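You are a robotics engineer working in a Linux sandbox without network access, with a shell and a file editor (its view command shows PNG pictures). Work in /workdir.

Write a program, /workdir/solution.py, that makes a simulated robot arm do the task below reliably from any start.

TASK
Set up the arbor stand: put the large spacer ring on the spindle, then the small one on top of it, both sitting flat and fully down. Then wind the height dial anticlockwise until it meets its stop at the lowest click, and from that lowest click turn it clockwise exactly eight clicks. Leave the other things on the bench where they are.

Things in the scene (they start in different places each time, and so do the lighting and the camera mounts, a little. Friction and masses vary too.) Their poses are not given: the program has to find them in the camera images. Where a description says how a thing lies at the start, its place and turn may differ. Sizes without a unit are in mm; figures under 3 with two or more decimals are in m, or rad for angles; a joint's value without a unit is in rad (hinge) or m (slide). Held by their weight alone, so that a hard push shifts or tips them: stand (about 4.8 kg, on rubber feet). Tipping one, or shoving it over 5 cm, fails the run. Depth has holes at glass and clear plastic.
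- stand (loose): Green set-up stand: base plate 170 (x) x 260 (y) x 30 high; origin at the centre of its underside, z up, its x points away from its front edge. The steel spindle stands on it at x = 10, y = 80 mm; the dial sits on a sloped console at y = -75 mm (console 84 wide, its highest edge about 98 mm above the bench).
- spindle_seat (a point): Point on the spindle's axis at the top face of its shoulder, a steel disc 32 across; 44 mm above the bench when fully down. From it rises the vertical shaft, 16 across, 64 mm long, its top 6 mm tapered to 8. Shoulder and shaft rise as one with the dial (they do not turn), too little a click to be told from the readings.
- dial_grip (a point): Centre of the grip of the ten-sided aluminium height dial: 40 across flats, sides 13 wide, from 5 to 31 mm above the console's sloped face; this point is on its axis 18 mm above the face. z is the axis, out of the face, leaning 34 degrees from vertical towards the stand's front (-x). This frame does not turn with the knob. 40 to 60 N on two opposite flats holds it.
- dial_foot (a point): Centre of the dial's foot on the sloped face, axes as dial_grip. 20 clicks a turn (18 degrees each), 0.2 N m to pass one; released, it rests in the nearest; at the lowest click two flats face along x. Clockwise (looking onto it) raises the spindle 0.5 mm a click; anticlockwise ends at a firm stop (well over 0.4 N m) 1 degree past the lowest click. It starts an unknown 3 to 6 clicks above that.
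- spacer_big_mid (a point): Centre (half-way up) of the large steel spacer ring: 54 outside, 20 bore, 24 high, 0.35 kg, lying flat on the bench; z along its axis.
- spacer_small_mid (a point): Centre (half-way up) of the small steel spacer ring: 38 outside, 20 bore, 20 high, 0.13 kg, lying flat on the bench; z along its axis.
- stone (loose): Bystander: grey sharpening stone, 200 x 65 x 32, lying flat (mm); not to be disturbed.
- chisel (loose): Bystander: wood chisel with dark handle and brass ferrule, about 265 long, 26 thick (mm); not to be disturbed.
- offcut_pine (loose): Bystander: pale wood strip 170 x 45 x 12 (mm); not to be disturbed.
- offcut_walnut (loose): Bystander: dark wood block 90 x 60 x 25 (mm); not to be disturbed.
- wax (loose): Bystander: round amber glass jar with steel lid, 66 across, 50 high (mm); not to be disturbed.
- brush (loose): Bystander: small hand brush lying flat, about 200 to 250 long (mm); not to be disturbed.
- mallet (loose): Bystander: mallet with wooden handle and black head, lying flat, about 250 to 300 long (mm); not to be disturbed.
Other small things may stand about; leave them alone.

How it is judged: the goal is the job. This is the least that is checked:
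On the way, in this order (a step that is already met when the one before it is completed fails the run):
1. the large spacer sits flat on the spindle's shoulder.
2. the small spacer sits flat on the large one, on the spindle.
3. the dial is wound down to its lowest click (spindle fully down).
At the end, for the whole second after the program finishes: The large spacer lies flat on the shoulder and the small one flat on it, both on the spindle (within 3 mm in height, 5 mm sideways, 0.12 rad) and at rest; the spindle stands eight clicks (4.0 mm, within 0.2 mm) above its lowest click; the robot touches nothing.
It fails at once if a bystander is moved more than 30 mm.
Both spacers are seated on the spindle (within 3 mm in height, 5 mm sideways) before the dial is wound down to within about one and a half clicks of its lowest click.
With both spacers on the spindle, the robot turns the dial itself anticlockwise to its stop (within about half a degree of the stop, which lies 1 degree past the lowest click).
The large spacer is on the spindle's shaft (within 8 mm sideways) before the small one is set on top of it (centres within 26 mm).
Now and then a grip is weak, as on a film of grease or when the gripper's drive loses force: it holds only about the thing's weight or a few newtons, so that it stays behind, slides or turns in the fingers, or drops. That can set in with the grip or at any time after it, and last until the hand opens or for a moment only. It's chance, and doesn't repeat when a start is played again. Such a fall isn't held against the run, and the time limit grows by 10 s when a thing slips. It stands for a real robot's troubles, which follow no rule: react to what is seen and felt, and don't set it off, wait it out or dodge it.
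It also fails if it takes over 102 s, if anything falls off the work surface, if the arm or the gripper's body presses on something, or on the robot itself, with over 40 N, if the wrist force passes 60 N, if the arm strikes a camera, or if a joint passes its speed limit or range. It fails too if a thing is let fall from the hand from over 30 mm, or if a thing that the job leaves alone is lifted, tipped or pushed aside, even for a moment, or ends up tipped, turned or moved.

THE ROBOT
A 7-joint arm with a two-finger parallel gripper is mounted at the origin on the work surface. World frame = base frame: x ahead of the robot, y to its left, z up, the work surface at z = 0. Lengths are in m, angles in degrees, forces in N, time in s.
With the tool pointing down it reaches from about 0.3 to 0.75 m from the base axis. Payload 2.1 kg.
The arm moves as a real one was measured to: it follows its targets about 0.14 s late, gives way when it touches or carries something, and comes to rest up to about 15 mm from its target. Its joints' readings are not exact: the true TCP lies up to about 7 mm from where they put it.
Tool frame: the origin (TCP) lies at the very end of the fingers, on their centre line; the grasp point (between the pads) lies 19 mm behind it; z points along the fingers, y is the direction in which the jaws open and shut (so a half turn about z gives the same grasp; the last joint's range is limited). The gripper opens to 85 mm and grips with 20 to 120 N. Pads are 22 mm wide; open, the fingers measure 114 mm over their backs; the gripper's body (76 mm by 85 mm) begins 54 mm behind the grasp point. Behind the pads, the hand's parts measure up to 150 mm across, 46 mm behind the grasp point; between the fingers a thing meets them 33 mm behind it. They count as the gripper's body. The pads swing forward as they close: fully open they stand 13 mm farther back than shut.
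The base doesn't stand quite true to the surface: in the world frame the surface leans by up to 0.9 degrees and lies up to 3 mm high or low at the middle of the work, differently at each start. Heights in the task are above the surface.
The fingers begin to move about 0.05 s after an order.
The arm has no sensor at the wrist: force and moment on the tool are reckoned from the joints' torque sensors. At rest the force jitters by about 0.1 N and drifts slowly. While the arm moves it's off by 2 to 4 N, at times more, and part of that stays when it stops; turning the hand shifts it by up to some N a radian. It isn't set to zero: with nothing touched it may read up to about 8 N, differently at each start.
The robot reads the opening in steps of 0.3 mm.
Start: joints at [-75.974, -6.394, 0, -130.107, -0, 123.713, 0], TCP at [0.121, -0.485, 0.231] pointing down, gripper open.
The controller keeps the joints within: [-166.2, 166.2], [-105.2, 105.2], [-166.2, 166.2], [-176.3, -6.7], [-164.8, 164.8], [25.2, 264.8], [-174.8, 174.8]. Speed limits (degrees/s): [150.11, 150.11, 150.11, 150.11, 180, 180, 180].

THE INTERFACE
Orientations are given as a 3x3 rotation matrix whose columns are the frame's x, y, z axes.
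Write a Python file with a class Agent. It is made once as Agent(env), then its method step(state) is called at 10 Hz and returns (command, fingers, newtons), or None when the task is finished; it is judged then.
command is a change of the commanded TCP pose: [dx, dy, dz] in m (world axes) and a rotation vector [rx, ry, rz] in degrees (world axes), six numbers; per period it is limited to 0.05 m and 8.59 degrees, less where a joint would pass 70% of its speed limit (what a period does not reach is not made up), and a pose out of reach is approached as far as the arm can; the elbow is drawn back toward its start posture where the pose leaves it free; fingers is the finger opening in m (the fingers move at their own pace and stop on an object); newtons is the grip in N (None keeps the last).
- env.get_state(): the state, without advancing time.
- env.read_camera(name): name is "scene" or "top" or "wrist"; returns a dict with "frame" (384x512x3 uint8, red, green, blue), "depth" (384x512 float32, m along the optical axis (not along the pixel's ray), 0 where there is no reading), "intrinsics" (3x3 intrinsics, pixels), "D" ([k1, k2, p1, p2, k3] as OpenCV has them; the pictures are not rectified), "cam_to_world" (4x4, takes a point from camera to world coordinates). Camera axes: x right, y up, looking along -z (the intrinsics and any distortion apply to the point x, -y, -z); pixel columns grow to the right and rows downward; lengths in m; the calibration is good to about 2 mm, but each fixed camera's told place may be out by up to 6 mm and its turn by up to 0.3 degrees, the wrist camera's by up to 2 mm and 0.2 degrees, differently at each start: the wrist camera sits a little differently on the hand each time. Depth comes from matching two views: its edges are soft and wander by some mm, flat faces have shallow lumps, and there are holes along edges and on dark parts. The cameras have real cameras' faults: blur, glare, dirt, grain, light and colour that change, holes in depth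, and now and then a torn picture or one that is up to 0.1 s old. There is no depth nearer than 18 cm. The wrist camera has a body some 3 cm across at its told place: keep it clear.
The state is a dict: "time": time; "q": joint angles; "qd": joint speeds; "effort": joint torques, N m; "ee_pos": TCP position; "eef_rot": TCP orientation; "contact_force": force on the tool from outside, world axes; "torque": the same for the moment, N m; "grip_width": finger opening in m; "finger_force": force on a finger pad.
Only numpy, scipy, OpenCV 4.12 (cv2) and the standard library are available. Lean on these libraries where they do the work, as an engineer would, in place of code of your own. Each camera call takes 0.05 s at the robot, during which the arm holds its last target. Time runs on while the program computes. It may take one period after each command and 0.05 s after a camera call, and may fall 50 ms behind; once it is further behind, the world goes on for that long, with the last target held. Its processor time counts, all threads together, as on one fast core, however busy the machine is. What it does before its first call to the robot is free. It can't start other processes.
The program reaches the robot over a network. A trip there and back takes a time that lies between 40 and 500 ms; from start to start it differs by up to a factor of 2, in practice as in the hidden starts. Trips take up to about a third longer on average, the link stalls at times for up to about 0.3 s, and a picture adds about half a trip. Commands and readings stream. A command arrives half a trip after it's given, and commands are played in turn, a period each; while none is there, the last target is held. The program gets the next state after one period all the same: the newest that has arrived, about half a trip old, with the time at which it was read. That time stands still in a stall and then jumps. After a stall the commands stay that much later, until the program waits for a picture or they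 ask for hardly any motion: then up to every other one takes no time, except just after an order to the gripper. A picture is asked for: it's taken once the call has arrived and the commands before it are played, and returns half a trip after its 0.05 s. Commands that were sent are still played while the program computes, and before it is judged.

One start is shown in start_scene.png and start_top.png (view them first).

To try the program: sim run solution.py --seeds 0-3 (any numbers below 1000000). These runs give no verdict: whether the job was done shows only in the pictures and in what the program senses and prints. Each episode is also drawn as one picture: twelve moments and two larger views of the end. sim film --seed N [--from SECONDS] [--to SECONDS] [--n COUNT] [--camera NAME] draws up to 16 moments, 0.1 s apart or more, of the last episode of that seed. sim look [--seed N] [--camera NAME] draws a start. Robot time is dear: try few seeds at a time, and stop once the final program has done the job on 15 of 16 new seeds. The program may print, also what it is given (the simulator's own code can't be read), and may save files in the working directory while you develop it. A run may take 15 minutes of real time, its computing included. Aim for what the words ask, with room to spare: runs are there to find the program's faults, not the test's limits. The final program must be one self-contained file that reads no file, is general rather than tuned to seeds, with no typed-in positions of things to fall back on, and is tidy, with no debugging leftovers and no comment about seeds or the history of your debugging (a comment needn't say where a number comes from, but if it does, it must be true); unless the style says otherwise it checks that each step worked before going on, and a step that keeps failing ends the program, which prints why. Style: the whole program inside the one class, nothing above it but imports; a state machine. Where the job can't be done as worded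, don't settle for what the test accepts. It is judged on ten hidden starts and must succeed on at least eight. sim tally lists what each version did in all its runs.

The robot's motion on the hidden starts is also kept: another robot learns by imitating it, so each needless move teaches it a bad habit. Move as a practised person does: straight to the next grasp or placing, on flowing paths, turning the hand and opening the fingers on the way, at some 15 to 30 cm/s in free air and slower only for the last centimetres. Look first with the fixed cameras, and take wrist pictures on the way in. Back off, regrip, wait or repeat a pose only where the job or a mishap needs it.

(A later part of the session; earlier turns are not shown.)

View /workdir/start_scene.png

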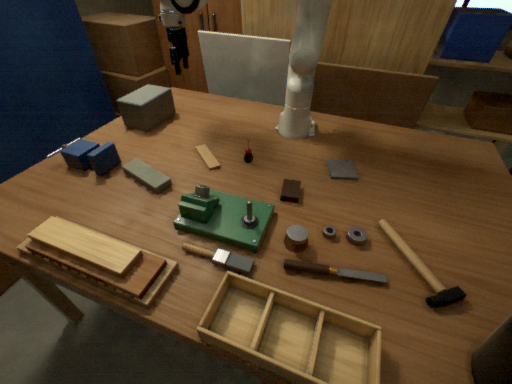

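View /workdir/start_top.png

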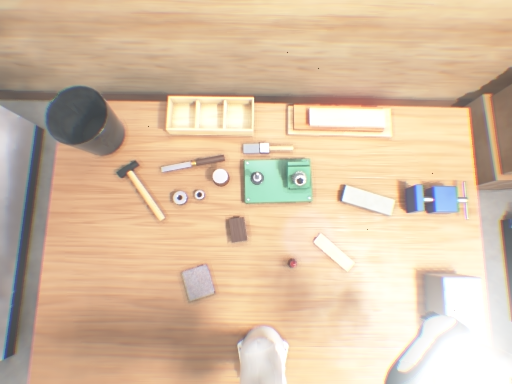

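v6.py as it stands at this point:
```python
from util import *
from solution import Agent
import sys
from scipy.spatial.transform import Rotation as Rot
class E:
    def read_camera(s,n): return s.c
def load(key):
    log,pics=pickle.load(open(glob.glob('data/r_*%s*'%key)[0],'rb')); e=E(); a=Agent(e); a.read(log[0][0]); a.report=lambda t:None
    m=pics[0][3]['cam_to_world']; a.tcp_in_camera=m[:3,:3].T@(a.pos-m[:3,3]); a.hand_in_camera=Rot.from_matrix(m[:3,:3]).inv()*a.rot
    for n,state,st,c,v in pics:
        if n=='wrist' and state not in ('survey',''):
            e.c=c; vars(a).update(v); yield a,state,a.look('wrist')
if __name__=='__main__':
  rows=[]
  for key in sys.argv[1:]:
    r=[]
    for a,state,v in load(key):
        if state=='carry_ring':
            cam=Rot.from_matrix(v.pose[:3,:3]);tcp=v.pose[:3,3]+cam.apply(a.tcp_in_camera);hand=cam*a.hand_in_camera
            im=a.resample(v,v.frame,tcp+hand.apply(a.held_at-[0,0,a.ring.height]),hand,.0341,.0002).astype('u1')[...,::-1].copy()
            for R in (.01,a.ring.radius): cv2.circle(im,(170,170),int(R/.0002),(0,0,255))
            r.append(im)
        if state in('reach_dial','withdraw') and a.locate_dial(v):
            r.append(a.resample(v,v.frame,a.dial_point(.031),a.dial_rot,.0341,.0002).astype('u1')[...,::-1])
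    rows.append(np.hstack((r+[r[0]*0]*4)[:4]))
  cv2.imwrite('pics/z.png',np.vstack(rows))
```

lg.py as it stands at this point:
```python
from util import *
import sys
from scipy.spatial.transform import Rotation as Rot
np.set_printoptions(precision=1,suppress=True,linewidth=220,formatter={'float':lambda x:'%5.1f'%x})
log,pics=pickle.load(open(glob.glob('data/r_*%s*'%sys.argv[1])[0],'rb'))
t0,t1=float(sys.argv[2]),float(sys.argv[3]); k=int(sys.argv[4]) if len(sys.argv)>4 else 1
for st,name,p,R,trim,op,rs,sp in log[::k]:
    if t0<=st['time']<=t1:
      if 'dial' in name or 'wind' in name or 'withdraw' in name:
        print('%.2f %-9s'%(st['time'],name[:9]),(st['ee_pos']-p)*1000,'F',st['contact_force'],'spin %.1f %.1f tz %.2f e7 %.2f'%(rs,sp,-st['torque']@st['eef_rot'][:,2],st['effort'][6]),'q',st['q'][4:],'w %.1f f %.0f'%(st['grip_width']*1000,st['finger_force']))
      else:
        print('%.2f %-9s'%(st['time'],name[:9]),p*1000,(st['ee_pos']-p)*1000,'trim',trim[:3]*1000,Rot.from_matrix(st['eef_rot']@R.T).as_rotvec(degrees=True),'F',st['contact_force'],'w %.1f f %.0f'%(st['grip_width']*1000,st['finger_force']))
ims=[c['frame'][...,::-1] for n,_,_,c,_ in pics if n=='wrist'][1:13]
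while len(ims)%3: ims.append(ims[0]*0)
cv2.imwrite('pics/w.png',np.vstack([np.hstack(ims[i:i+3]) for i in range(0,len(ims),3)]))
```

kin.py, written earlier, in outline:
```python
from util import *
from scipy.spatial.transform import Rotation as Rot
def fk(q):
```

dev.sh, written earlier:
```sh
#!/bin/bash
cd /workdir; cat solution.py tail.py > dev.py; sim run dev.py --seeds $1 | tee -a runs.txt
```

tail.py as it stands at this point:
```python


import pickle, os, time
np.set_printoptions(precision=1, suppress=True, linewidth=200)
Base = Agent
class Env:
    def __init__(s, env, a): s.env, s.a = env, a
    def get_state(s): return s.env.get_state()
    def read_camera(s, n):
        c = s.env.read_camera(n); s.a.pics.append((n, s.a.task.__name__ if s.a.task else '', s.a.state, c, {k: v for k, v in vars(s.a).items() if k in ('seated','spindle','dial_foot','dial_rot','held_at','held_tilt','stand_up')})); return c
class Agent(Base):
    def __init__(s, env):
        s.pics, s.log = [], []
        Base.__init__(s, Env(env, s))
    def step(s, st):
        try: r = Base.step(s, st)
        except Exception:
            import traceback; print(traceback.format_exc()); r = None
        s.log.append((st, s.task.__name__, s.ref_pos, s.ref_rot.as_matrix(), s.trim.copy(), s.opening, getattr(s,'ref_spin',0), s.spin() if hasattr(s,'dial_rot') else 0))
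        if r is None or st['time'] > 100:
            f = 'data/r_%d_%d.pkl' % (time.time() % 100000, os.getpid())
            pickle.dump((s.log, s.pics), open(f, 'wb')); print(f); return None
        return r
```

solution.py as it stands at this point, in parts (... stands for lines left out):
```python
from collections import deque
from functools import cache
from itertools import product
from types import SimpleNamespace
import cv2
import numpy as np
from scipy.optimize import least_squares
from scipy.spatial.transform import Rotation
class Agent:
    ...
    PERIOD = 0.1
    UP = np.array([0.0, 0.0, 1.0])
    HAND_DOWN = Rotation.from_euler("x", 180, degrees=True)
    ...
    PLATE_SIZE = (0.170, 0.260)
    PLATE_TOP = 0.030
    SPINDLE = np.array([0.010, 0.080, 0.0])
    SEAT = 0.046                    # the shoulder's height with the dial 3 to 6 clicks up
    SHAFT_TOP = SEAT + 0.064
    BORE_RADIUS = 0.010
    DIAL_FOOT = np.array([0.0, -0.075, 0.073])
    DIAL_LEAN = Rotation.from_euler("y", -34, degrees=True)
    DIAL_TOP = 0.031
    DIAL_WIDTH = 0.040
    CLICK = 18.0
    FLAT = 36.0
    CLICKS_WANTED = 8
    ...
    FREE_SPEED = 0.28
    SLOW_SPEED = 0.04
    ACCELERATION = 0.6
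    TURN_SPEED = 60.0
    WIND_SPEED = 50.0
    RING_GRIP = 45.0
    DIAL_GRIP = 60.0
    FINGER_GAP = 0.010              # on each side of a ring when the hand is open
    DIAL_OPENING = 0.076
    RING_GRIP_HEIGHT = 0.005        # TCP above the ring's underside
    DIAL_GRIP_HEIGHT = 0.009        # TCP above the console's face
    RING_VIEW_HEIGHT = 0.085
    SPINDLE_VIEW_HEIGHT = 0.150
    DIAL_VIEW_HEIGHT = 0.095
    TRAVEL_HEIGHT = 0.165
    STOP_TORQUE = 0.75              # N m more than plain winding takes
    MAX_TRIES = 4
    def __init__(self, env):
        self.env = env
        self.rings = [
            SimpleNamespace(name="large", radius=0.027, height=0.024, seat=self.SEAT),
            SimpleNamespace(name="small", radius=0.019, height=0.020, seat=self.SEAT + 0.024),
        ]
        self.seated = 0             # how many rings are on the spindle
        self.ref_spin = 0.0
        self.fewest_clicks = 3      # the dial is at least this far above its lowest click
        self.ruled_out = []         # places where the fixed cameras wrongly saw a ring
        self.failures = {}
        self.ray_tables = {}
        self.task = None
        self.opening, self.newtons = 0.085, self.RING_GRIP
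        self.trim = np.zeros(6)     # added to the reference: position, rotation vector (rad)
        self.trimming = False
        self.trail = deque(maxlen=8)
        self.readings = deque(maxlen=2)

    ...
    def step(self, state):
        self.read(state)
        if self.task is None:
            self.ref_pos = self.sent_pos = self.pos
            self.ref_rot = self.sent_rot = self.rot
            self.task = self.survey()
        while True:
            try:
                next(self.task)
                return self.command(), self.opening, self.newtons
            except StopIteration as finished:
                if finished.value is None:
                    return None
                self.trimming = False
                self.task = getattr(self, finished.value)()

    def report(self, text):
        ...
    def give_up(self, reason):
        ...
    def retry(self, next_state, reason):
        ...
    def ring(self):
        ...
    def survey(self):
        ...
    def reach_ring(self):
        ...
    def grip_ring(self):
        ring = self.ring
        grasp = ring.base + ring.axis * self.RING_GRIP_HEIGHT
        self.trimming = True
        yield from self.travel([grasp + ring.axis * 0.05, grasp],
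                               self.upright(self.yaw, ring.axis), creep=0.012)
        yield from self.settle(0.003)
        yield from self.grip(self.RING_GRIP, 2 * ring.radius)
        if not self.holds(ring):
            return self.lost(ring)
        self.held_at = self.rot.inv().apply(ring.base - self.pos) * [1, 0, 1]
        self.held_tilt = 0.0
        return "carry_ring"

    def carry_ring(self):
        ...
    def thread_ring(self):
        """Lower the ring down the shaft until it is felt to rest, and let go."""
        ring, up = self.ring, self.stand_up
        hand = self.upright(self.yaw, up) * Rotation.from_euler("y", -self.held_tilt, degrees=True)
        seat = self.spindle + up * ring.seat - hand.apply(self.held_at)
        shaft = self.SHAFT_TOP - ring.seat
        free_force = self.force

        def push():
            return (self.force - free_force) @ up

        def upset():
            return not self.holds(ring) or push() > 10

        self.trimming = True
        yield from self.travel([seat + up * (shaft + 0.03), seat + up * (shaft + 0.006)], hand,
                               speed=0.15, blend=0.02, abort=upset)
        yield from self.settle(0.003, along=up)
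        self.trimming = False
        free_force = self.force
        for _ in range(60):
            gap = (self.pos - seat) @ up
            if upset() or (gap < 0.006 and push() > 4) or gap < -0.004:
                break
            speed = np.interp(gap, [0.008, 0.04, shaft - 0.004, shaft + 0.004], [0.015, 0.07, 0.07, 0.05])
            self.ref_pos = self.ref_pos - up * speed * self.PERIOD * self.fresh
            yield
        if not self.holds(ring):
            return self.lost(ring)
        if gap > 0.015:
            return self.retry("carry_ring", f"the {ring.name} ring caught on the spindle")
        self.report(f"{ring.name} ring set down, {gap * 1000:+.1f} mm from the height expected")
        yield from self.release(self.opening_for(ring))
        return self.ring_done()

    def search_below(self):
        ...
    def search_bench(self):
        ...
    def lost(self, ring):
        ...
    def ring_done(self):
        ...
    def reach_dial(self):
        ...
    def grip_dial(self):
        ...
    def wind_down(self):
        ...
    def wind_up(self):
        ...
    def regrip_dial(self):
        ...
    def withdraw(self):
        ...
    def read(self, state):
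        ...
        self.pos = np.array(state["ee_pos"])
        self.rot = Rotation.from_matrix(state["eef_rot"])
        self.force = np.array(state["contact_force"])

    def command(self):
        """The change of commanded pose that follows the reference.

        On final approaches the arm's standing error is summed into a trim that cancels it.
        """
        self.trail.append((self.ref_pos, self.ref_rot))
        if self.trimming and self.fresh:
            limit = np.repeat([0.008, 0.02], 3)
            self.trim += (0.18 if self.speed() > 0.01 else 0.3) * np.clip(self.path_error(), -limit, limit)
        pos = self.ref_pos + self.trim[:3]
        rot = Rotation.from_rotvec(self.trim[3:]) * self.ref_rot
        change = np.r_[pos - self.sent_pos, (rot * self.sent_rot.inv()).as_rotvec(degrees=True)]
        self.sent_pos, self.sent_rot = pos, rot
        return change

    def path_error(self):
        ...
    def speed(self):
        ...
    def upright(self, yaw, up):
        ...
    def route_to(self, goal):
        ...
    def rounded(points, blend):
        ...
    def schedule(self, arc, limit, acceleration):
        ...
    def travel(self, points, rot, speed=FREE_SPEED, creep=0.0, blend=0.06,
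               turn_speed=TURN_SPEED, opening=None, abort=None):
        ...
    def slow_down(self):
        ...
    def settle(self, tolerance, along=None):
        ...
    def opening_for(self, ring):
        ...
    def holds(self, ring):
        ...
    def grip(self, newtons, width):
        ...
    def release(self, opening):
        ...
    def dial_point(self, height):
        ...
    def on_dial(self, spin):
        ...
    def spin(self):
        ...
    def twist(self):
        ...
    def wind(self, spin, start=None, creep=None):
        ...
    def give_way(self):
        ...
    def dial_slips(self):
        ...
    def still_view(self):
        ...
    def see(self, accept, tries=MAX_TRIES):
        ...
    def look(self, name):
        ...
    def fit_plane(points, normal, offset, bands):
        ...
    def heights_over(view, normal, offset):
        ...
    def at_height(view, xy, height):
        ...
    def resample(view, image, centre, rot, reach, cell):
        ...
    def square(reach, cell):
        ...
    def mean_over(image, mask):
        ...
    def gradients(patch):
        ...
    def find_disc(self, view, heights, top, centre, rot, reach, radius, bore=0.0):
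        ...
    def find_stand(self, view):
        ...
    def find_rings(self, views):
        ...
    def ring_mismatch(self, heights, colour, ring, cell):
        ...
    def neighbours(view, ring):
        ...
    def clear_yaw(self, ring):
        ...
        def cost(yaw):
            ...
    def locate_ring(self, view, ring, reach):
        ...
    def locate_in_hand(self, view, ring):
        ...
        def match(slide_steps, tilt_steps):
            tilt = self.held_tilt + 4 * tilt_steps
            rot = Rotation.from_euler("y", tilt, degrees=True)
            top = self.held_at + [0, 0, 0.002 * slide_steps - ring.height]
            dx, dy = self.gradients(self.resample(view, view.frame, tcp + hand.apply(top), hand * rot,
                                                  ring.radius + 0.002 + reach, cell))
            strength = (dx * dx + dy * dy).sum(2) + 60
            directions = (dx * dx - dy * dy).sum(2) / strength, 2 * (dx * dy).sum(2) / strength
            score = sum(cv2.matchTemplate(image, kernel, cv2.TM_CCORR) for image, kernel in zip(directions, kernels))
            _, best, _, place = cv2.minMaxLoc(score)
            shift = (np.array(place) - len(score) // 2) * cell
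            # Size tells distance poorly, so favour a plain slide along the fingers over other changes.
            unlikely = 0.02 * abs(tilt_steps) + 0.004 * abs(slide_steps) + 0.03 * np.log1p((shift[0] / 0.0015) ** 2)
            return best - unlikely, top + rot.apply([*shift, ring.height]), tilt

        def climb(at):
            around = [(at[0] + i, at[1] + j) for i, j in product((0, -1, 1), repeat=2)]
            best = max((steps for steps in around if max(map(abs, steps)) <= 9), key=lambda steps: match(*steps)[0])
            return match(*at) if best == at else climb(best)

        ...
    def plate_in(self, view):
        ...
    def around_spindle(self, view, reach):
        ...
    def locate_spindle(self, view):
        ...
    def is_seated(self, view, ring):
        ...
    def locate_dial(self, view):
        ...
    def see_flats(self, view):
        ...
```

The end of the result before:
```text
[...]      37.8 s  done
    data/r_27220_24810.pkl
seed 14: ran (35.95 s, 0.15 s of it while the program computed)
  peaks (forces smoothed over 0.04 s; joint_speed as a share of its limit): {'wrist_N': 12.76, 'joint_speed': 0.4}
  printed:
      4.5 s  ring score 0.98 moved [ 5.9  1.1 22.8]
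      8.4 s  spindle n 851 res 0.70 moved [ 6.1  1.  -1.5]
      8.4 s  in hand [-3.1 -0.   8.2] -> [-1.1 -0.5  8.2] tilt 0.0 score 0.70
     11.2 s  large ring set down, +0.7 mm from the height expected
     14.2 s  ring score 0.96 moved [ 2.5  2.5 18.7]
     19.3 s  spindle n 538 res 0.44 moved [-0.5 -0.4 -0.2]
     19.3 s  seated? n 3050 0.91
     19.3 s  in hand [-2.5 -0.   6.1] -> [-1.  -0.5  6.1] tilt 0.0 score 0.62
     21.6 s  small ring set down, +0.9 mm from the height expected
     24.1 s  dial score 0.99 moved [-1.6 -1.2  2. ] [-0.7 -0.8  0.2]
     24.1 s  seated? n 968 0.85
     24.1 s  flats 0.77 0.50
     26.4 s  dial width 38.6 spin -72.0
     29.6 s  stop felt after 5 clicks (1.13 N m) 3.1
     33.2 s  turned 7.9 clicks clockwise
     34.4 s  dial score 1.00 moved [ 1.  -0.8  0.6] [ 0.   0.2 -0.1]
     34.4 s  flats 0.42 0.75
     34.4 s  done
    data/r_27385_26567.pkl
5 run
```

```bash
cd /workdir; cat > summ.py <<'E'
from v6 import *
import itertools
def grain(a,v):
    p=a.resample(v,v.frame,a.dial_point(.031),a.dial_rot,.0115,.00025).mean(2)
    p=p-cv2.GaussianBlur(p,(0,0),6); x,y,r=a.square(.0115,.00025); m=r<.0105
    sc=[]
    for n in range(10):
        t=np.radians(90-18*n); u=np.round((x*np.cos(t)+y*np.sin(t))[m]/.00025).astype(int)+50
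        c=np.bincount(u); sc.append((np.bincount(u,p[m])**2/np.maximum(c,1)).sum())
    o=np.argsort(sc); return '%d(%.1f)'%(o[-1],sc[o[-1]]/sc[o[-2]])
for f in sorted(glob.glob('data/r_*'))[int(sys.argv[1]):]:
    log,_=pickle.load(open(f,'rb'))
    out=f[7:-4]+' '
    for k,g in itertools.groupby(log,key=lambda l:l[1]):
        g=list(g); w=[l[0]['finger_force'] for l in g if l[5]==0 and 1<l[0]['finger_force']<30]
        out+='%s %.1f%s '%(k[:2]+k.split('_')[-1][0],len(g)/10,' WEAK%d@%.0f'%(len(w),min(w)) if len(w)>1 else '')
    for a,state,v in load(f[7:]):
        if state in('reach_dial','withdraw') and a.locate_dial(v): out+=' grain '+grain(a,v)
    print(out)
E
python3 summ.py 0; python3 lg.py 24810 20.3 25.6
```

```text
25556_5122 rer 4.2 grr 2.3 car 0.6 WEAK4@6 ses 0.1 
25636_5124 rer 4.1 grr 2.4 car 2.7 thr 5.0 rer 2.5 grr 3.5 car 2.5 WEAK15@19 thr 5.5 WEAK35@18 red 2.9 grd 2.5 wid 1.8 wiu 3.6 wiw 1.1  grain 7(1.1) grain 8(1.1) grain 4(1.0)
26480_10054 rer 3.7 grr 1.8 car 2.2 thr 2.4 rer 2.7 grr 2.6 car 2.8 thr 2.2 red 2.7 grd 2.4 wid 3.4 wiu 3.8 wiw 1.2  grain 8(1.2) grain 2(1.2)
26481_10056 rer 4.4 grr 1.8 car 2.3 thr 3.0 rer 1.9 grr 2.8 car 1.8 thr 2.5 red 2.2 grd 2.3 wid 3.3 wiu 3.9 wiw 1.2  grain 8(1.2) grain 2(1.2)
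26482_10057 rer 4.1 grr 2.6 car 2.6 thr 3.1 rer 2.5 grr 2.6 car 2.5 thr 2.4 red 2.3 grd 2.3 wid 3.1 wiu 3.9 wiw 1.2  grain 5(1.0) grain 3(1.0)
26485_10055 rer 4.5 grr 2.5 car 2.6 thr 3.2 rer 2.2 grr 2.6 car 2.1 thr 2.7 red 2.2 grd 2.9 wid 3.5 wiu 4.0 wiw 1.4  grain 5(10.9) grain 8(2.2)
26598_14055 rer 3.7 grr 1.6 car 2.2 
26604_14058 rer 4.0 grr 2.5 car 2.9 
26606_14057 rer 4.2 grr 1.9 car 2.8 
26667_15653 rer 4.5 grr 1.9 car 3.4 
26673_15758 rer 3.9 grr 2.9 car 2.7 
26697_14056 rer 4.0 grr 2.6 car 1.8 thr 2.2 rer 2.3 grr 1.7 car 2.3 thr 2.1 red 2.3 grd 2.4 wid 2.1 wiu 4.1 wiw 1.3  grain 4(8.4) grain 8(12.1)
26741_15533 rer 4.1 grr 1.7 car 2.5 thr 2.8 rer 3.0 grr 1.6 car 3.0 thr 1.9 red 2.3 grd 2.2 wid 3.1 wiu 3.9 wiw 1.2  grain 7(1.2) grain 2(1.2)
26836_16994 rer 4.4 grr 2.5 car 2.3 thr 2.5 rer 2.2 grr 2.4 car 2.1 thr 2.3 red 2.0 grd 2.9 wid 1.2 red 0.5 grd 2.9 wid 1.2 wiu 4.1 wiw 1.3  grain 7(1.1) grain 8(1.3)
27034_22238 rer 3.7 grr 1.6 car 1.6 thr 2.5 rer 2.6 grr 2.6 car 2.5 thr 2.6 red 2.6 grd 2.3 wid 3.5 wiu 3.9 wiw 1.2  grain 7(1.7) grain 2(1.4)
27035_22241 rer 4.0 grr 2.5 car 2.4 thr 3.4 rer 2.9 grr 1.6 car 2.6 thr 2.4 red 2.5 grd 2.4 wid 3.4 wiu 3.9 wiw 1.2  grain 7(1.1) grain 2(1.2)
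27043_22240 rer 4.2 grr 1.9 car 2.3 thr 3.5 rer 2.6 grr 2.3 car 2.2 thr 2.6 red 2.5 grd 2.9 wid 2.2 wiu 3.9 wiw 1.2  grain 8(1.0) grain 3(1.2)
27213_24806 rer 3.9 grr 2.9 car 2.1 thr 3.4 rer 2.8 grr 2.7 car 2.5 thr 3.0 red 3.1 grd 2.4 wid 2.1 wiu 3.8 wiw 1.2  grain 4(2.2) grain 8(1.6)
27213_24809 rer 4.4 grr 2.0 car 2.2 thr 2.9 rer 2.2 grr 2.4 car 2.0 thr 3.7 red 2.0 grd 2.9 wid 2.2 wiu 4.2 wiw 1.4  grain 3(1.1) grain 0(1.1)
27220_24810 rer 4.4 grr 2.1 car 2.6 thr 2.9 rer 2.3 grr 2.2 car 2.2 thr 5.0 red 2.8 grd 2.0 wid 2.1 wiu 3.9 wiw 1.2  grain 7(1.1) grain 2(1.2)
27278_24807 rer 4.5 grr 2.0 car 0.7 WEAK5@4 rer 1.0 grr 1.8 car 3.0 thr 2.8 rer 2.4 grr 2.5 car 2.1 thr 2.5 red 2.5 grd 2.2 wid 3.8 wiu 4.1 wiw 1.2  grain 8(1.1) grain 2(1.1)
27385_26567 rer 3.9 grr 1.6 car 2.1 thr 2.8 rer 2.8 grr 2.3 car 2.6 thr 2.4 red 2.3 grd 2.1 wid 3.2 wiu 3.8 wiw 1.1  grain 5(1.0) grain 3(1.1)
20.35 thread_ri [642.5   5.0 153.4] [ -4.9  -0.5  -5.6] trim [  0.7   0.8   1.0] [ -1.2  -0.2  -0.5] F [  1.8   5.4   1.3] w 35.6 f 45
20.68 thread_ri [644.3  -2.8 152.8] [ -5.9   9.9  -4.8] trim [  1.2   1.5   2.7] [ -1.1  -0.2  -0.3] F [  1.3   3.2   0.7] w 35.6 f 45
20.77 thread_ri [647.2 -15.6 151.8] [ -8.8  22.7  -3.8] trim [  1.7   2.1   4.3] [ -1.1  -0.2  -0.3] F [  1.2   3.3   0.3] w 35.6 f 45
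20.88 thread_ri [649.9 -27.2 147.1] [-11.4  33.4   1.4] trim [  2.3   2.2   5.2] [ -1.1  -0.1  -0.3] F [  0.9   4.5   0.3] w 35.6 f 45
20.98 thread_ri [651.2 -32.7 137.2] [-12.0  35.3  12.6] trim [  3.0   2.3   5.8] [ -0.9  -0.1  -0.2] F [  1.5   6.3  -0.8] w 35.6 f 45
21.07 thread_ri [651.3 -33.3 129.2] [-10.3  27.6  22.2] trim [  3.7   2.5   6.1] [ -0.6  -0.0  -0.1] F [  1.3   7.0   0.8] w 35.6 f 45
21.18 thread_ri [651.3 -33.3 126.5] [ -7.5  15.5  24.9] trim [  4.3   2.6   6.0] [ -0.4  -0.1  -0.1] F [  1.5   5.7   2.1] w 35.6 f 45
21.27 thread_ri [651.3 -33.3 126.5] [ -5.8   4.1  20.8] trim [  5.1   2.9   6.0] [ -0.2   0.1  -0.1] F [  2.5   5.0   2.8] w 35.6 f 45
21.38 thread_ri [651.3 -33.3 126.5] [ -5.6  -2.1  13.0] trim [  6.1   3.6   5.8] [ -0.0   0.5  -0.2] F [  0.5   4.7   2.3] w 35.6 f 45
21.48 thread_ri [651.3 -33.3 126.5] [ -5.0  -2.9   5.1] trim [  7.0   4.1   5.7] [  0.1   0.8  -0.1] F [  2.6   3.8   1.7] w 35.6 f 45
21.51 thread_ri [651.3 -33.3 126.5] [ -4.7  -2.3   3.0] trim [  7.9   4.5   5.7] [  0.1   0.9  -0.1] F [  1.7   3.9   2.0] w 35.6 f 45
21.51 thread_ri [651.3 -33.3 126.5] [ -4.7  -2.3   3.0] trim [  7.9   4.5   5.7] [  0.1   0.9  -0.1] F [  1.7   3.9   2.0] w 35.6 f 45
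21.77 thread_ri [651.3 -33.3 126.5] [ -1.4   3.4  -0.3] trim [  8.1   3.9   5.8] [  0.3   0.8   0.4] F [  1.2   3.5   1.0] w 35.6 f 45
21.88 thread_ri [651.3 -33.3 126.5] [ -0.4   3.5   0.6] trim [  8.2   3.3   5.7] [  0.3   0.7   0.4] F [  1.4   4.1   1.0] w 35.6 f 45
21.97 thread_ri [651.3 -33.3 126.5] [  0.0   3.2   1.0] trim [  8.2   2.3   5.4] [  0.3   0.6   0.4] F [  1.4   4.0   1.1] w 35.6 f 45
22.07 thread_ri [651.3 -33.3 126.5] [  0.3   3.4   1.2] trim [  8.1   1.3   5.0] [  0.3   0.6   0.4] F [  1.5   4.0   0.8] w 35.6 f 45
22.18 thread_ri [651.3 -33.3 126.5] [  0.7   3.9   1.2] trim [  7.9   0.2   4.6] [  0.4   0.5   0.4] F [  2.5   3.8   1.1] w 35.6 f 45
22.27 thread_ri [651.3 -33.3 126.5] [  1.1   4.2   1.3] trim [  7.5  -1.1   4.3] [  0.4   0.4   0.4] F [  1.7   4.2   1.4] w 35.6 f 45
22.38 thread_ri [651.3 -33.3 126.5] [  1.7   4.0   1.5] trim [  7.0  -2.3   3.8] [  0.5   0.3   0.4] F [  1.9   4.0   1.6] w 35.6 f 45
22.48 thread_ri [651.3 -33.3 126.5] [  2.4   3.5   1.7] trim [  6.6  -2.9   3.5] [  0.5   0.2   0.3] F [  0.8   4.2   1.7] w 35.6 f 45
22.57 thread_ri [651.3 -33.3 126.5] [  3.4   2.7   2.0] trim [  6.0  -3.4   3.1] [  0.5  -0.0   0.2] F [  0.1   5.1   0.7] w 35.6 f 45
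22.68 thread_ri [651.3 -33.3 126.5] [  4.2   1.7   2.2] trim [  5.2  -3.7   2.8] [  0.5  -0.2   0.2] F [  0.6   4.7  -0.1] w 35.6 f 45
22.77 thread_ri [651.3 -33.3 126.5] [  5.0   0.8   2.3] trim [  4.3  -3.9   2.3] [  0.5  -0.4   0.1] F [  1.8   5.6   0.7] w 35.6 f 45
22.88 thread_ri [651.3 -33.3 126.5] [  5.7  -0.2   2.1] trim [  3.3  -3.8   2.0] [  0.5  -0.5  -0.0] F [  2.0   6.0   1.1] w 35.6 f 45
22.98 thread_ri [651.3 -33.3 126.5] [  6.1  -1.1   1.8] trim [  2.2  -3.6   1.6] [  0.5  -0.6  -0.1] F [  1.0   5.9   1.0] w 35.6 f 45
23.07 thread_ri [651.3 -33.3 126.5] [  6.1  -1.6   1.4] trim [  0.4  -3.2   1.2] [  0.5  -0.7  -0.1] F [  1.2   5.9   0.6] w 35.6 f 45
23.07 thread_ri [651.3 -33.3 126.5] [  6.1  -1.6   1.4] trim [  0.4  -3.2   1.2] [  0.5  -0.7  -0.1] F [  1.2   5.9   0.6] w 35.6 f 45
23.27 thread_ri [651.3 -33.3 126.5] [  5.3  -1.8   0.1] trim [ -1.2  -2.6   1.2] [  0.5  -0.6  -0.2] F [  2.4   5.7   0.7] w 35.6 f 45
23.38 thread_ri [651.3 -33.3 126.5] [  4.6  -1.6  -0.7] trim [ -2.0  -2.3   1.3] [  0.6  -0.5  -0.2] F [  1.9   5.2   1.5] w 35.6 f 45
23.48 thread_ri [651.3 -33.3 126.5] [  3.9  -1.2  -1.4] trim [ -2.7  -2.1   1.5] [  0.6  -0.5  -0.1] F [  1.8   5.2   2.4] w 35.6 f 45
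23.57 thread_ri [651.3 -33.3 126.5] [  3.1  -0.7  -2.2] trim [ -3.3  -2.0   1.9] [  0.6  -0.3  -0.1] F [  2.4   3.9   2.4] w 35.6 f 45
23.68 thread_ri [651.3 -33.3 121.3] [  2.3  -0.3   2.3] trim [ -3.3  -2.0   1.9] [  0.6  -0.2  -0.0] F [  1.7   3.5   1.5] w 35.6 f 45
23.71 thread_ri [651.3 -33.3 116.0] [  2.1  -0.2   7.4] trim [ -3.3  -2.0   1.9] [  0.6  -0.2   0.0] F [  2.1   3.5   1.5] w 35.6 f 45
23.71 thread_ri [651.3 -33.3 116.0] [  2.1  -0.2   7.4] trim [ -3.3  -2.0   1.9] [  0.6  -0.2   0.0] F [  2.1   3.5   1.5] w 35.6 f 45
23.98 thread_ri [651.3 -33.2 110.4] [  1.0   0.3  11.8] trim [ -3.3  -2.0   1.9] [  0.3  -0.1   0.4] F [  1.1   3.6   1.2] w 35.6 f 45
24.07 thread_ri [651.3 -33.2 104.8] [  0.8   0.4  17.2] trim [ -3.3  -2.0   1.9] [  0.2  -0.0   0.5] F [  1.5   3.2   0.7] w 35.6 f 45
24.18 thread_ri [651.3 -33.2  99.0] [  0.2   0.6  22.4] trim [ -3.3  -2.0   1.9] [  0.2   0.1   0.5] F [  1.3   3.9   0.4] w 35.6 f 45
24.27 thread_ri [651.3 -33.2  92.2] [ -1.1   0.8  27.3] trim [ -3.3  -2.0   1.9] [  0.1   0.1   0.5] F [  2.1   4.3   1.5] w 35.6 f 45
24.38 thread_ri [651.3 -33.2  85.8] [ -2.6   0.9  31.1] trim [ -3.3  -2.0   1.9] [  0.1   0.2   0.5] F [  2.5   3.9   2.0] w 35.6 f 45
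24.48 thread_ri [651.3 -33.1  79.8] [ -2.5   0.6  35.3] trim [ -3.3  -2.0   1.9] [  0.1   0.0   0.5] F [  2.7   3.2   3.3] w 35.6 f 45
24.57 thread_ri [651.3 -33.1  74.2] [ -2.0   0.3  38.2] trim [ -3.3  -2.0   1.9] [  0.1  -0.1   0.5] F [  2.9   4.7   2.5] w 35.6 f 45
24.68 thread_ri [651.3 -33.1  69.4] [ -2.0   0.3  37.9] trim [ -3.3  -2.0   1.9] [  0.1  -0.1   0.5] F [  2.8   4.6   2.3] w 35.6 f 45
24.77 thread_ri [651.3 -33.1  65.8] [ -1.9   0.4  35.0] trim [ -3.3  -2.0   1.9] [  0.0  -0.2   0.5] F [  1.5   4.6   0.9] w 35.6 f 45
24.88 thread_ri [651.3 -33.1  63.4] [ -2.0   0.4  30.2] trim [ -3.3  -2.0   1.9] [  0.0  -0.1   0.5] F [  2.3   4.1   1.7] w 35.6 f 45
24.98 thread_ri [651.3 -33.1  61.9] [ -2.0   0.4  24.6] trim [ -3.3  -2.0   1.9] [  0.0  -0.1   0.5] F [  2.6   4.7   2.5] w 35.6 f 45
25.07 thread_ri [651.3 -33.1  61.9] [ -1.8   0.4  18.3] trim [ -3.3  -2.0   1.9] [ -0.0  -0.1   0.5] F [ -4.0   6.0  29.8] w 35.6 f 48
25.18 thread_ri [651.3 -33.1  61.9] [ -0.8   0.5  18.7] trim [ -3.3  -2.0   1.9] [ -0.0  -0.3   0.5] F [  0.7   4.2   7.5] w 35.6 f 46
25.27 thread_ri [651.3 -33.1  61.9] [ -0.7   0.5  18.6] trim [ -3.3  -2.0   1.9] [ -0.0  -0.3   0.5] F [  0.5   4.4   9.3] w 35.6 f 46
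25.38 thread_ri [651.3 -33.1  61.9] [ -0.4   0.5  18.6] trim [ -3.3  -2.0   1.9] [ -0.0  -0.4   0.5] F [ -0.5   4.7  10.6] w 35.6 f 46
25.48 thread_ri [651.3 -33.1  61.9] [ -0.1   0.4  18.5] trim [ -3.3  -2.0   1.9] [ -0.0  -0.5   0.5] F [ -0.1   4.7  11.7] w 35.6 f 46
25.57 reach_dia [ -0.8   0.5  13.0] F [  2.7   4.7   4.3] spin 0.0 30.2 tz -0.52 e7 -0.12 q [  1.8 134.6 -25.3] w 45.0 f 0
```

```bash
cd /workdir; cat > kin4.py <<'E'
from kin import *
import sys
log,_=pickle.load(open(glob.glob('data/r_*%s*'%sys.argv[1])[0],'rb'));q=Q0;qs=[]
np.set_printoptions(formatter={'float':lambda x:'%7.2f'%x})
for st,name,p,R,trim,*_ in log:
    q=ik(q,p+trim[:3],Rot.from_rotvec(trim[3:]).as_matrix()@R,.08,np.eye(7)[2]);qs.append(np.degrees(q))
for i,l in enumerate(log):
    if float(sys.argv[2])<l[0]['time']<float(sys.argv[3]):
        m=l[0]['q'];c=qs[i-2]
        print('%.2f'%l[0]['time'],m,'|',c-m)
E
python3 kin4.py 24810 19.5 24.8
```

```text
19.55 [  13.96    5.22   -3.69 -129.05   -0.32  135.16   -9.83] | [  -3.19    6.48   -0.34    8.75    1.74   -3.11   -4.98]
19.65 [  12.53    7.79   -4.46 -125.61    0.05  134.17  -12.22] | [  -3.21    6.68   -0.09    9.45    1.77   -3.55   -4.74]
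19.75 [  11.12   10.62   -5.05 -121.75    0.44  133.01  -14.42] | [  -3.18    6.52    0.14    9.68    1.74   -3.83   -4.40]
19.85 [   9.73   13.50   -5.47 -117.70    0.82  131.71  -16.40] | [  -2.93    5.82    0.39    9.01    1.62   -3.76   -3.78]
19.95 [   8.41   16.18   -5.72 -113.84    1.13  130.41  -18.04] | [  -2.49    4.74    0.61    7.66    1.45   -3.40   -3.04]
20.05 [   7.30   18.45   -5.79 -110.53    1.35  129.28  -19.26] | [  -1.96    3.45    0.76    5.91    1.28   -2.85   -2.34]
20.15 [   6.51   20.18   -5.79 -108.04    1.46  128.43  -20.02] | [  -1.49    2.05    0.91    3.95    1.13   -2.20   -1.71]
20.25 [   6.11   21.29   -5.79 -106.47    1.49  127.91  -20.37] | [  -1.26    0.94    1.09    2.38    1.02   -1.67   -1.30]
20.35 [   6.01   21.83   -5.79 -105.74    1.48  127.66  -20.44] | [  -1.32    0.39    1.27    1.65    0.94   -1.42   -1.18]
20.68 [   5.99   21.98   -5.54 -105.45    1.48  127.48  -20.43] | [  -1.45    0.24    1.19    1.36    0.86   -1.25   -1.13]
20.77 [   5.96   21.97   -5.52 -105.45    1.48  127.47  -20.43] | [  -1.84    0.39    1.36    1.74    1.03   -1.51   -1.56]
20.88 [   5.77   21.97   -5.42 -105.35    1.48  127.34  -20.53] | [  -2.50    0.72    1.35    2.35    1.42   -1.81   -2.54]
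20.98 [   5.29   22.02   -5.30 -105.06    1.61  127.03  -21.08] | [  -3.19    1.28    1.20    3.10    1.74   -2.05   -3.50]
21.07 [   4.42   22.22   -5.27 -104.47    1.93  126.60  -22.20] | [  -3.37    2.00    1.13    3.37    1.73   -1.62   -3.68]
21.18 [   3.24   22.70   -5.27 -103.74    2.26  126.38  -23.58] | [  -2.82    2.59    1.25    2.85    1.64   -0.58   -3.00]
21.27 [   2.11   23.47   -5.22 -103.15    2.57  126.38  -24.78] | [  -1.95    2.55    1.42    2.18    1.46    0.22   -1.99]
21.38 [   1.32   24.44   -5.02 -102.78    2.75  126.54  -25.43] | [  -1.34    1.91    1.41    1.91    1.31    0.28   -1.38]
21.48 [   0.96   25.35   -4.73 -102.54    2.80  126.93  -25.58] | [  -1.11    1.12    1.28    1.84    1.23   -0.15   -1.21]
21.51 [   0.92   25.59   -4.63 -102.46    2.80  127.03  -25.58] | [  -1.14    0.97    1.34    1.87    1.17   -0.15   -1.16]
21.51 [   0.92   25.59   -4.63 -102.46    2.80  127.03  -25.58] | [  -1.21    1.01    1.48    1.90    1.10    0.02   -1.09]
21.77 [   0.89   26.31   -4.10 -101.85    2.80  127.21  -25.58] | [  -1.25    0.33    1.07    1.29    1.04    0.02   -1.03]
21.88 [   0.88   26.31   -4.09 -101.73    2.80  127.21  -25.58] | [  -1.34    0.32    1.17    1.17    0.97    0.03   -0.99]
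21.97 [   0.84   26.31   -4.06 -101.68    2.80  127.21  -25.58] | [  -1.40    0.26    1.21    0.99    0.89    0.25   -0.92]
22.07 [   0.74   26.31   -3.96 -101.65    2.80  127.24  -25.58] | [  -1.39    0.20    1.17    0.82    0.82    0.43   -0.85]
22.18 [   0.62   26.31   -3.80 -101.65    2.80  127.32  -25.58] | [  -1.37    0.09    1.05    0.55    0.72    0.72   -0.75]
22.27 [   0.51   26.31   -3.66 -101.65    2.80  127.39  -25.58] | [  -1.34   -0.02    0.95    0.28    0.61    0.99   -0.65]
22.38 [   0.39   26.31   -3.56 -101.65    2.80  127.52  -25.58] | [  -1.30   -0.12    0.86    0.01    0.48    1.20   -0.52]
22.48 [   0.26   26.31   -3.47 -101.65    2.80  127.68  -25.58] | [  -1.25   -0.23    0.78   -0.26    0.33    1.34   -0.39]
22.57 [   0.13   26.31   -3.40 -101.65    2.80  127.87  -25.58] | [  -1.18   -0.33    0.72   -0.52    0.16    1.42   -0.25]
22.68 [  -0.00   26.31   -3.35 -101.65    2.80  128.07  -25.58] | [  -1.11   -0.40    0.71   -0.69    0.02    1.36   -0.14]
22.77 [  -0.12   26.33   -3.31 -101.65    2.80  128.26  -25.58] | [  -1.05   -0.49    0.72   -0.84   -0.12    1.27   -0.03]
22.88 [  -0.22   26.37   -3.30 -101.65    2.81  128.43  -25.58] | [  -0.99   -0.59    0.74   -1.01   -0.27    1.16    0.09]
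22.98 [  -0.31   26.40   -3.27 -101.67    2.80  128.57  -25.58] | [  -0.92   -0.70    0.77   -1.15   -0.42    1.05    0.21]
23.07 [  -0.38   26.41   -3.24 -101.72    2.80  128.67  -25.58] | [  -0.87   -0.78    0.79   -1.26   -0.58    0.94    0.33]
23.07 [  -0.38   26.41   -3.24 -101.72    2.80  128.67  -25.58] | [  -0.87   -0.87    0.85   -1.42   -0.74    0.91    0.46]
23.27 [  -0.49   26.41   -3.16 -101.92    2.80  128.83  -25.58] | [  -0.71   -1.01    0.79   -1.46   -0.98    0.68    0.65]
23.38 [  -0.52   26.41   -3.11 -102.03    2.80  128.86  -25.58] | [  -0.76   -1.01    0.84   -1.36   -1.03    0.65    0.68]
23.48 [  -0.53   26.41   -3.07 -102.12    2.80  128.86  -25.58] | [  -0.67   -1.15    0.82   -1.45   -1.28    0.52    0.88]
23.57 [  -0.53   26.41   -3.03 -102.22    2.78  128.86  -25.58] | [  -0.66   -1.24    0.83   -1.44   -1.42    0.43    1.02]
23.68 [  -0.53   26.41   -2.97 -102.32    2.70  128.86  -25.58] | [  -0.65   -1.32    0.82   -1.42   -1.53    0.35    1.15]
23.71 [  -0.53   26.41   -2.96 -102.34    2.68  128.86  -25.58] | [  -0.64   -1.41    0.84   -1.45   -1.67    0.27    1.28]
23.71 [  -0.53   26.41   -2.96 -102.34    2.68  128.86  -25.58] | [  -0.72   -0.98    0.93   -1.63   -1.69    0.87    1.30]
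23.98 [  -0.53   26.41   -2.82 -102.49    2.29  128.86  -25.58] | [  -0.79   -0.54    0.88   -1.65   -1.32    1.47    1.32]
24.07 [  -0.53   26.41   -2.77 -102.51    2.13  128.86  -25.52] | [  -0.85   -0.54    0.90   -1.62   -1.20    1.47    1.28]
24.18 [  -0.53   26.41   -2.73 -102.59    2.03  128.86  -25.46] | [  -0.92   -0.07    0.94   -1.70   -1.12    2.10    1.23]
24.27 [  -0.53   26.41   -2.71 -102.88    1.99  129.07  -25.43] | [  -0.98    0.41    0.98   -1.56   -1.09    2.52    1.21]
24.38 [  -0.54   26.43   -2.67 -103.26    1.96  129.42  -25.41] | [  -1.03    0.91    1.02   -1.31   -1.08    2.82    1.21]
24.48 [  -0.57   26.50   -2.64 -103.49    1.89  129.87  -25.38] | [  -1.05    1.45    1.06   -1.22   -1.03    3.12    1.19]
24.57 [  -0.63   26.71   -2.60 -103.64    1.88  130.39  -25.38] | [  -1.05    1.82    1.08   -1.18   -1.03    3.30    1.21]
24.68 [  -0.69   27.12   -2.53 -103.82    1.88  131.02  -25.38] | [  -1.04    1.98    1.07   -1.09   -1.05    3.34    1.22]
24.77 [  -0.73   27.68   -2.46 -103.98    1.88  131.75  -25.37] | [  -1.05    1.95    1.07   -1.00   -1.06    3.20    1.22]
```

```bash
cd /workdir; python3 - <<'E'
s=open('solution.py').read()
def rep(a,b):
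    global s
    assert s.count(a)==1,a
    s=s.replace(a,b)
rep('''        On final approaches the arm's standing error is summed into a trim that cancels it.
''','''        On final approaches a PI trim cancels the error that joint friction and load leave.
''')
rep('''        if self.trimming and self.fresh:
            limit = np.repeat([0.008, 0.02], 3)
            self.trim += (0.18 if self.speed() > 0.01 else 0.3) * np.clip(self.path_error(), -limit, limit)
''','''        if not self.trimming:
            self.last_error = 0.0
        elif self.fresh:
            limit = np.repeat([0.010, 0.02], 3)
            error = np.clip(self.path_error(), -limit, limit)
            self.trim += 0.5 * (error - self.last_error) + 0.11 * error
            self.last_error = error
''')
rep('''        self.trimming = False
        self.trail =''','''        self.trimming = False
        self.last_error = 0.0
        self.trail =''')
rep("yield from self.settle(0.003, along=up)","yield from self.settle(0.0035, along=up)")
rep("""        yield from self.settle(0.003)
        yield from self.grip(self.RING""","""        yield from self.settle(0.0035)
        yield from self.grip(self.RING""")
rep('''            speed = np.interp(gap, [0.008, 0.04, shaft - 0.004, shaft + 0.004], [0.015, 0.07, 0.07, 0.05])
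''','''            speed = np.interp((self.ref_pos - seat) @ up, [0.002, 0.018, shaft - 0.014, shaft - 0.006],
                              [0.018, 0.08, 0.08, 0.05])
''')
rep('''            best = max((steps for steps in around if max(map(abs, steps)) <= 9), key=lambda steps: match(*steps)[0])
''','''            best = max(((i, j) for i, j in around if 0 <= i <= 9 and abs(j) <= 9), key=lambda at: match(*at)[0])
''')
rep("0.004 * abs(slide_steps)","0.004 * slide_steps")
open('solution.py','w').write(s)
t=open('tail.py').read()
t=t.replace('''        s.log.append''','''        if r is not None and s.case:
            name, k, n0, n1, w = s.case
            if s.task.__name__ == name and s.seated == k or s.count: s.count += 1
            if n0 <= s.count < n1:
                if s.count == n0: print('FORCED', s.case, s.pos)
                r = (r[0], w, r[2])
        s.log.append''').replace('''        Base.__init__(s, Env(env, s))
''','''        Base.__init__(s, Env(env, s))
        s.case, s.count = None, 0
        for k, c in enumerate(eval(open('cases.txt').read())):
            try: os.close(os.open('data/lock%d' % k, os.O_CREAT | os.O_EXCL)); s.case = c; break
            except OSError: pass
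    def see_flats(s, v):
        f, c = Base.see_flats(s, v)
        if s.case and s.case[0] == 'parity' and s.task.__name__ == 'reach_dial': print('FORCED parity'); f = 18 - f
        return f, c
''')
open('tail.py','w').write(t)
u=open('summ.py').read()
a=u.index('    p=p-cv2');b=u.index('    o=np.argsort')
u=u[:a]+'''    x,y,r=a.square(.0115,.00025); m=r<.0105; p=p-cv2.GaussianBlur(p,(0,0),5); p=np.clip(p,-2*p[m].std(),2*p[m].std())*np.clip((.011-r)/.003,0,1)
    sc=[]; fr=np.arange(150,700,25.)
    for n in range(10):
        t=np.radians(90-18*n); u=(x*np.cos(t)+y*np.sin(t))[m]
        sc.append((abs(np.exp(2j*np.pi*np.outer(fr,u))@p[m])**2*fr).sum())
'''+u[b:]
open('summ.py','w').write(u)
E
sed -i 's/^cd \/workdir;/cd \/workdir; rm -f data\/lock*; echo "${2:-[]}" > cases.txt;/' dev.sh
python3 summ.py 0 | sed 's/ rer.*  grain/ /'
./dev.sh 15-22 "[('carry_ring',0,6,9,.06),('carry_ring',0,12,15,.06),('carry_ring',1,9,12,.044),('thread_ring',0,1,4,.06),('thread_ring',1,9,12,.044),('wind_up',2,12,20,.043),('wind_down',2,6,14,.043),('parity',0,0,0,0)]" | grep -v -E "drawn|spindle n|in hand|seated\?|dial score|printed"
```

```text
25556_5122 rer 4.2 grr 2.3 car 0.6 WEAK4@6 ses 0.1 
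25636_5124  3(5.4) grain 3(4.9) grain 4(1.3)
26480_10054  5(8.5) grain 8(7.2)
26481_10056  5(11.7) grain 8(2.5)
26482_10057  5(29.7) grain 2(1.2)
26485_10055  5(96.3) grain 8(55.4)
26598_14055 rer 3.7 grr 1.6 car 2.2 
26604_14058 rer 4.0 grr 2.5 car 2.9 
26606_14057 rer 4.2 grr 1.9 car 2.8 
26667_15653 rer 4.5 grr 1.9 car 3.4 
26673_15758 rer 3.9 grr 2.9 car 2.7 
26697_14056  4(68.7) grain 8(82.2)
26741_15533  5(3.5) grain 8(3.6)
26836_16994  4(1.4) grain 8(8.1)
27034_22238  7(3.8) grain 2(2.4)
27035_22241  6(9.4) grain 8(4.5)
27043_22240  4(20.3) grain 3(1.1)
27213_24806  4(43.4) grain 8(116.8)
27213_24809  4(1.4) grain 8(4.5)
27220_24810  4(7.0) grain 8(23.9)
27278_24807  5(61.4) grain 8(7.2)
27385_26567  5(6.8) grain 2(2.7)
seed 15: ran (48.73 s, 1.02 s of it while the program computed)
  peaks (forces smoothed over 0.04 s; joint_speed as a share of its limit): {'wrist_N': 10.7, 'joint_speed': 0.7}
      4.7 s  ring score 0.96 moved [ 1.  -0.5 27.1]
    FORCED ('carry_ring', 0, 12, 15, 0.06) [0.5 0.2 0.1]
      9.7 s  the large ring slipped from the fingers -> search_below
     10.8 s  ring score 0.94 moved [-37.   16.  -88.1]
     13.6 s  ring score 0.96 moved [-2.9  3.1 24. ]
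     21.4 s  large ring set down, +0.5 mm from the height expected
     24.4 s  ring score 0.95 moved [ 0.3  0.7 23.2]
     31.4 s  small ring set down, +0.9 mm from the height expected
     33.8 s  flats 0.45 0.68
     38.1 s  dial width 38.3 spin 18.0
     42.0 s  stop felt after 6 clicks (0.98 N m) 1.9
     45.6 s  turned 7.9 clicks clockwise
     47.1 s  flats 0.46 0.72
     47.1 s  done
    data/r_27712_29888.pkl
seed 16: ran (17.82 s, 1.33 s of it while the program computed)
  peaks (forces smoothed over 0.04 s; joint_speed as a share of its limit): {'wrist_N': 9.63, 'joint_speed': 0.25}
      5.3 s  ring score 0.97 moved [ 4.  11.  27.4]
    FORCED ('thread_ring', 0, 1, 4, 0.06) [0.6 0.  0.1]
     10.7 s  the large ring slipped from the fingers -> search_below
     12.0 s  ring score 0.30 moved [ -29.8 -147.7  -99. ]
     12.9 s  ring score 0.29 moved [ -28.7 -148.2  -99. ]
     12.9 s  the large ring is not below the hand -> search_bench
     15.8 s  GIVING UP: the large ring is not to be seen lying flat
    data/r_27583_29889.pkl
seed 17: ran (46.98 s, 0.62 s of it while the program computed)
  peaks (forces smoothed over 0.04 s; joint_speed as a share of its limit): {'wrist_N': 10.19, 'joint_speed': 0.59}
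      4.8 s  ring score 0.98 moved [ 2.  -3.3 31. ]
     13.0 s  large ring set down, +1.4 mm from the height expected
     16.2 s  ring score 0.95 moved [ 2.5  0.5 27.9]
    FORCED ('carry_ring', 1, 9, 12, 0.044) [0.6 0.3 0.1]
     19.2 s  the small ring slipped from the fingers -> search_below
     20.7 s  ring score 0.91 moved [  13.   -10.  -111.9]
     23.0 s  ring score 0.96 moved [ 0.5  1.5 19.9]
     30.0 s  small ring set down, +1.5 mm from the height expected
     32.5 s  flats 0.49 0.74
     35.7 s  dial width 38.3 spin -90.0
     40.0 s  stop felt after 6 clicks (0.82 N m) 3.3
     43.7 s  turned 7.9 clicks clockwise
     45.3 s  flats 0.48 0.75
     45.3 s  done
    data/r_27704_29891.pkl
seed 18: ran (42.5 s, 0.85 s of it while the program computed)
  peaks (forces smoothed over 0.04 s; joint_speed as a share of its limit): {'wrist_N': 12.59, 'joint_speed': 0.67}
      4.9 s  ring score 0.97 moved [ 0.7 -1.9 36.2]
    FORCED ('carry_ring', 0, 6, 9, 0.06) [0.5 0.3 0. ]
      7.6 s  the large ring slipped from the fingers -> reach_ring
      8.5 s  ring score 0.95 moved [-1.5 -7.5 24. ]
     15.1 s  large ring set down, +1.3 mm from the height expected
     18.1 s  ring score 0.96 moved [-2.5  0.5 32.6]
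     25.3 s  small ring set down, +1.2 mm from the height expected
     28.6 s  flats 0.41 0.65
     31.5 s  dial width 38.3 spin -90.0
     36.0 s  stop felt after 6 clicks (0.85 N m) 2.7
     39.5 s  turned 7.9 clicks clockwise
     40.9 s  flats 0.26 0.38
     40.9 s  done
    data/r_27687_29896.pkl
seed 19: ran (36.78 s, 0.14 s of it while the program computed)
  peaks (forces smoothed over 0.04 s; joint_speed as a share of its limit): {'wrist_N': 12.68, 'joint_speed': 0.68}
      4.7 s  ring score 0.97 moved [-3.3  2.  22.6]
     11.0 s  large ring set down, +0.5 mm from the height expected
     13.9 s  ring score 0.93 moved [-1.7  2.3 18.8]
    FORCED ('thread_ring', 1, 9, 12, 0.044) [ 0.6 -0.   0.1]
     19.5 s  the small ring slipped from the fingers -> search_below
     23.4 s  flats 0.75 0.50
     26.6 s  dial width 38.6 spin -72.0
     30.2 s  stop felt after 5 clicks (0.81 N m) 2.1
     33.8 s  turned 7.9 clicks clockwise
     35.2 s  flats 0.40 0.67
     35.2 s  done
    data/r_27760_31603.pkl
seed 20: ran (43.13 s, 0.15 s of it while the program computed)
  peaks (forces smoothed over 0.04 s; joint_speed as a share of its limit): {'wrist_N': 9.68, 'joint_speed': 0.67}
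      4.6 s  ring score 0.97 moved [ 1.   6.3 14.8]
     11.2 s  large ring set down, +1.0 mm from the height expected
     13.9 s  ring score 0.96 moved [ 5.5 15.5 10.9]
     20.5 s  small ring set down, -0.8 mm from the height expected
     22.8 s  flats 0.45 0.64
     25.7 s  dial width 38.6 spin -90.0
     29.7 s  stop felt after 6 clicks (1.01 N m) 2.9
    FORCED ('wind_up', 2, 12, 20, 0.043) [ 0.6 -0.1  0.1]
     31.0 s  the dial slipped in the fingers -> regrip_dial
     32.0 s  flats 0.33 0.58
     33.4 s  dial width 38.6 spin -54.000001
     36.0 s  stop felt after 2 clicks (1.07 N m) 3.3
     39.7 s  turned 7.9 clicks clockwise
     41.4 s  flats 0.43 0.54
     41.4 s  done (the last picture of the dial was unclear)
    data/r_27896_32636.pkl
seed 21: ran (40.81 s, 0.19 s of it while the program computed)
  peaks (forces smoothed over 0.04 s; joint_speed as a share of its limit): {'wrist_N': 10.98, 'joint_speed': 0.47}
      4.7 s  ring score 0.96 moved [-4.2  1.5 15.8]
     12.6 s  large ring set down, -1.9 mm from the height expected
     15.6 s  ring score 0.94 moved [-5.7  2.3 11.8]
     22.7 s  small ring set down, +0.2 mm from the height expected
     26.0 s  flats 0.42 0.70
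     29.1 s  dial width 38.6 spin -90.0
    FORCED ('wind_down', 2, 6, 14, 0.043) [ 0.5 -0.2  0.1]
     29.8 s  the dial slipped in the fingers -> regrip_dial
     30.7 s  flats 0.61 0.37
     31.9 s  dial width 38.6 spin -72.000001
     34.5 s  stop felt after 3 clicks (0.81 N m) 3.5
     38.0 s  turned 7.9 clicks clockwise
     39.3 s  flats 0.30 0.47
     39.3 s  done
    data/r_27897_632.pkl
seed 22: ran (40.55 s, 0.23 s of it while the program computed)
  peaks (forces smoothed over 0.04 s; joint_speed as a share of its limit): {'wrist_N': 13.23, 'joint_speed': 0.69}
      5.1 s  ring score 0.96 moved [-0.   7.  20.9]
     12.1 s  large ring set down, +0.1 mm from the height expected
     14.4 s  ring score 0.95 moved [ 3.2  4.  16.7]
     20.7 s  small ring set down, +0.6 mm from the height expected
     23.1 s  flats 0.77 0.46
    FORCED parity
     26.5 s  dial width 39.3 spin -18.0
     29.0 s  the last joint ran out before the stop was felt -> regrip_dial
     29.3 s  flats 0.71 0.46
     32.3 s  dial width 38.6 spin -36.000001
     34.0 s  stop felt after 1 clicks (0.79 N m) 3.1
     37.6 s  turned 7.9 clicks clockwise
     39.0 s  flats 0.37 0.63
     39.0 s  done
    data/r_27907_717.pkl
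8 run
```

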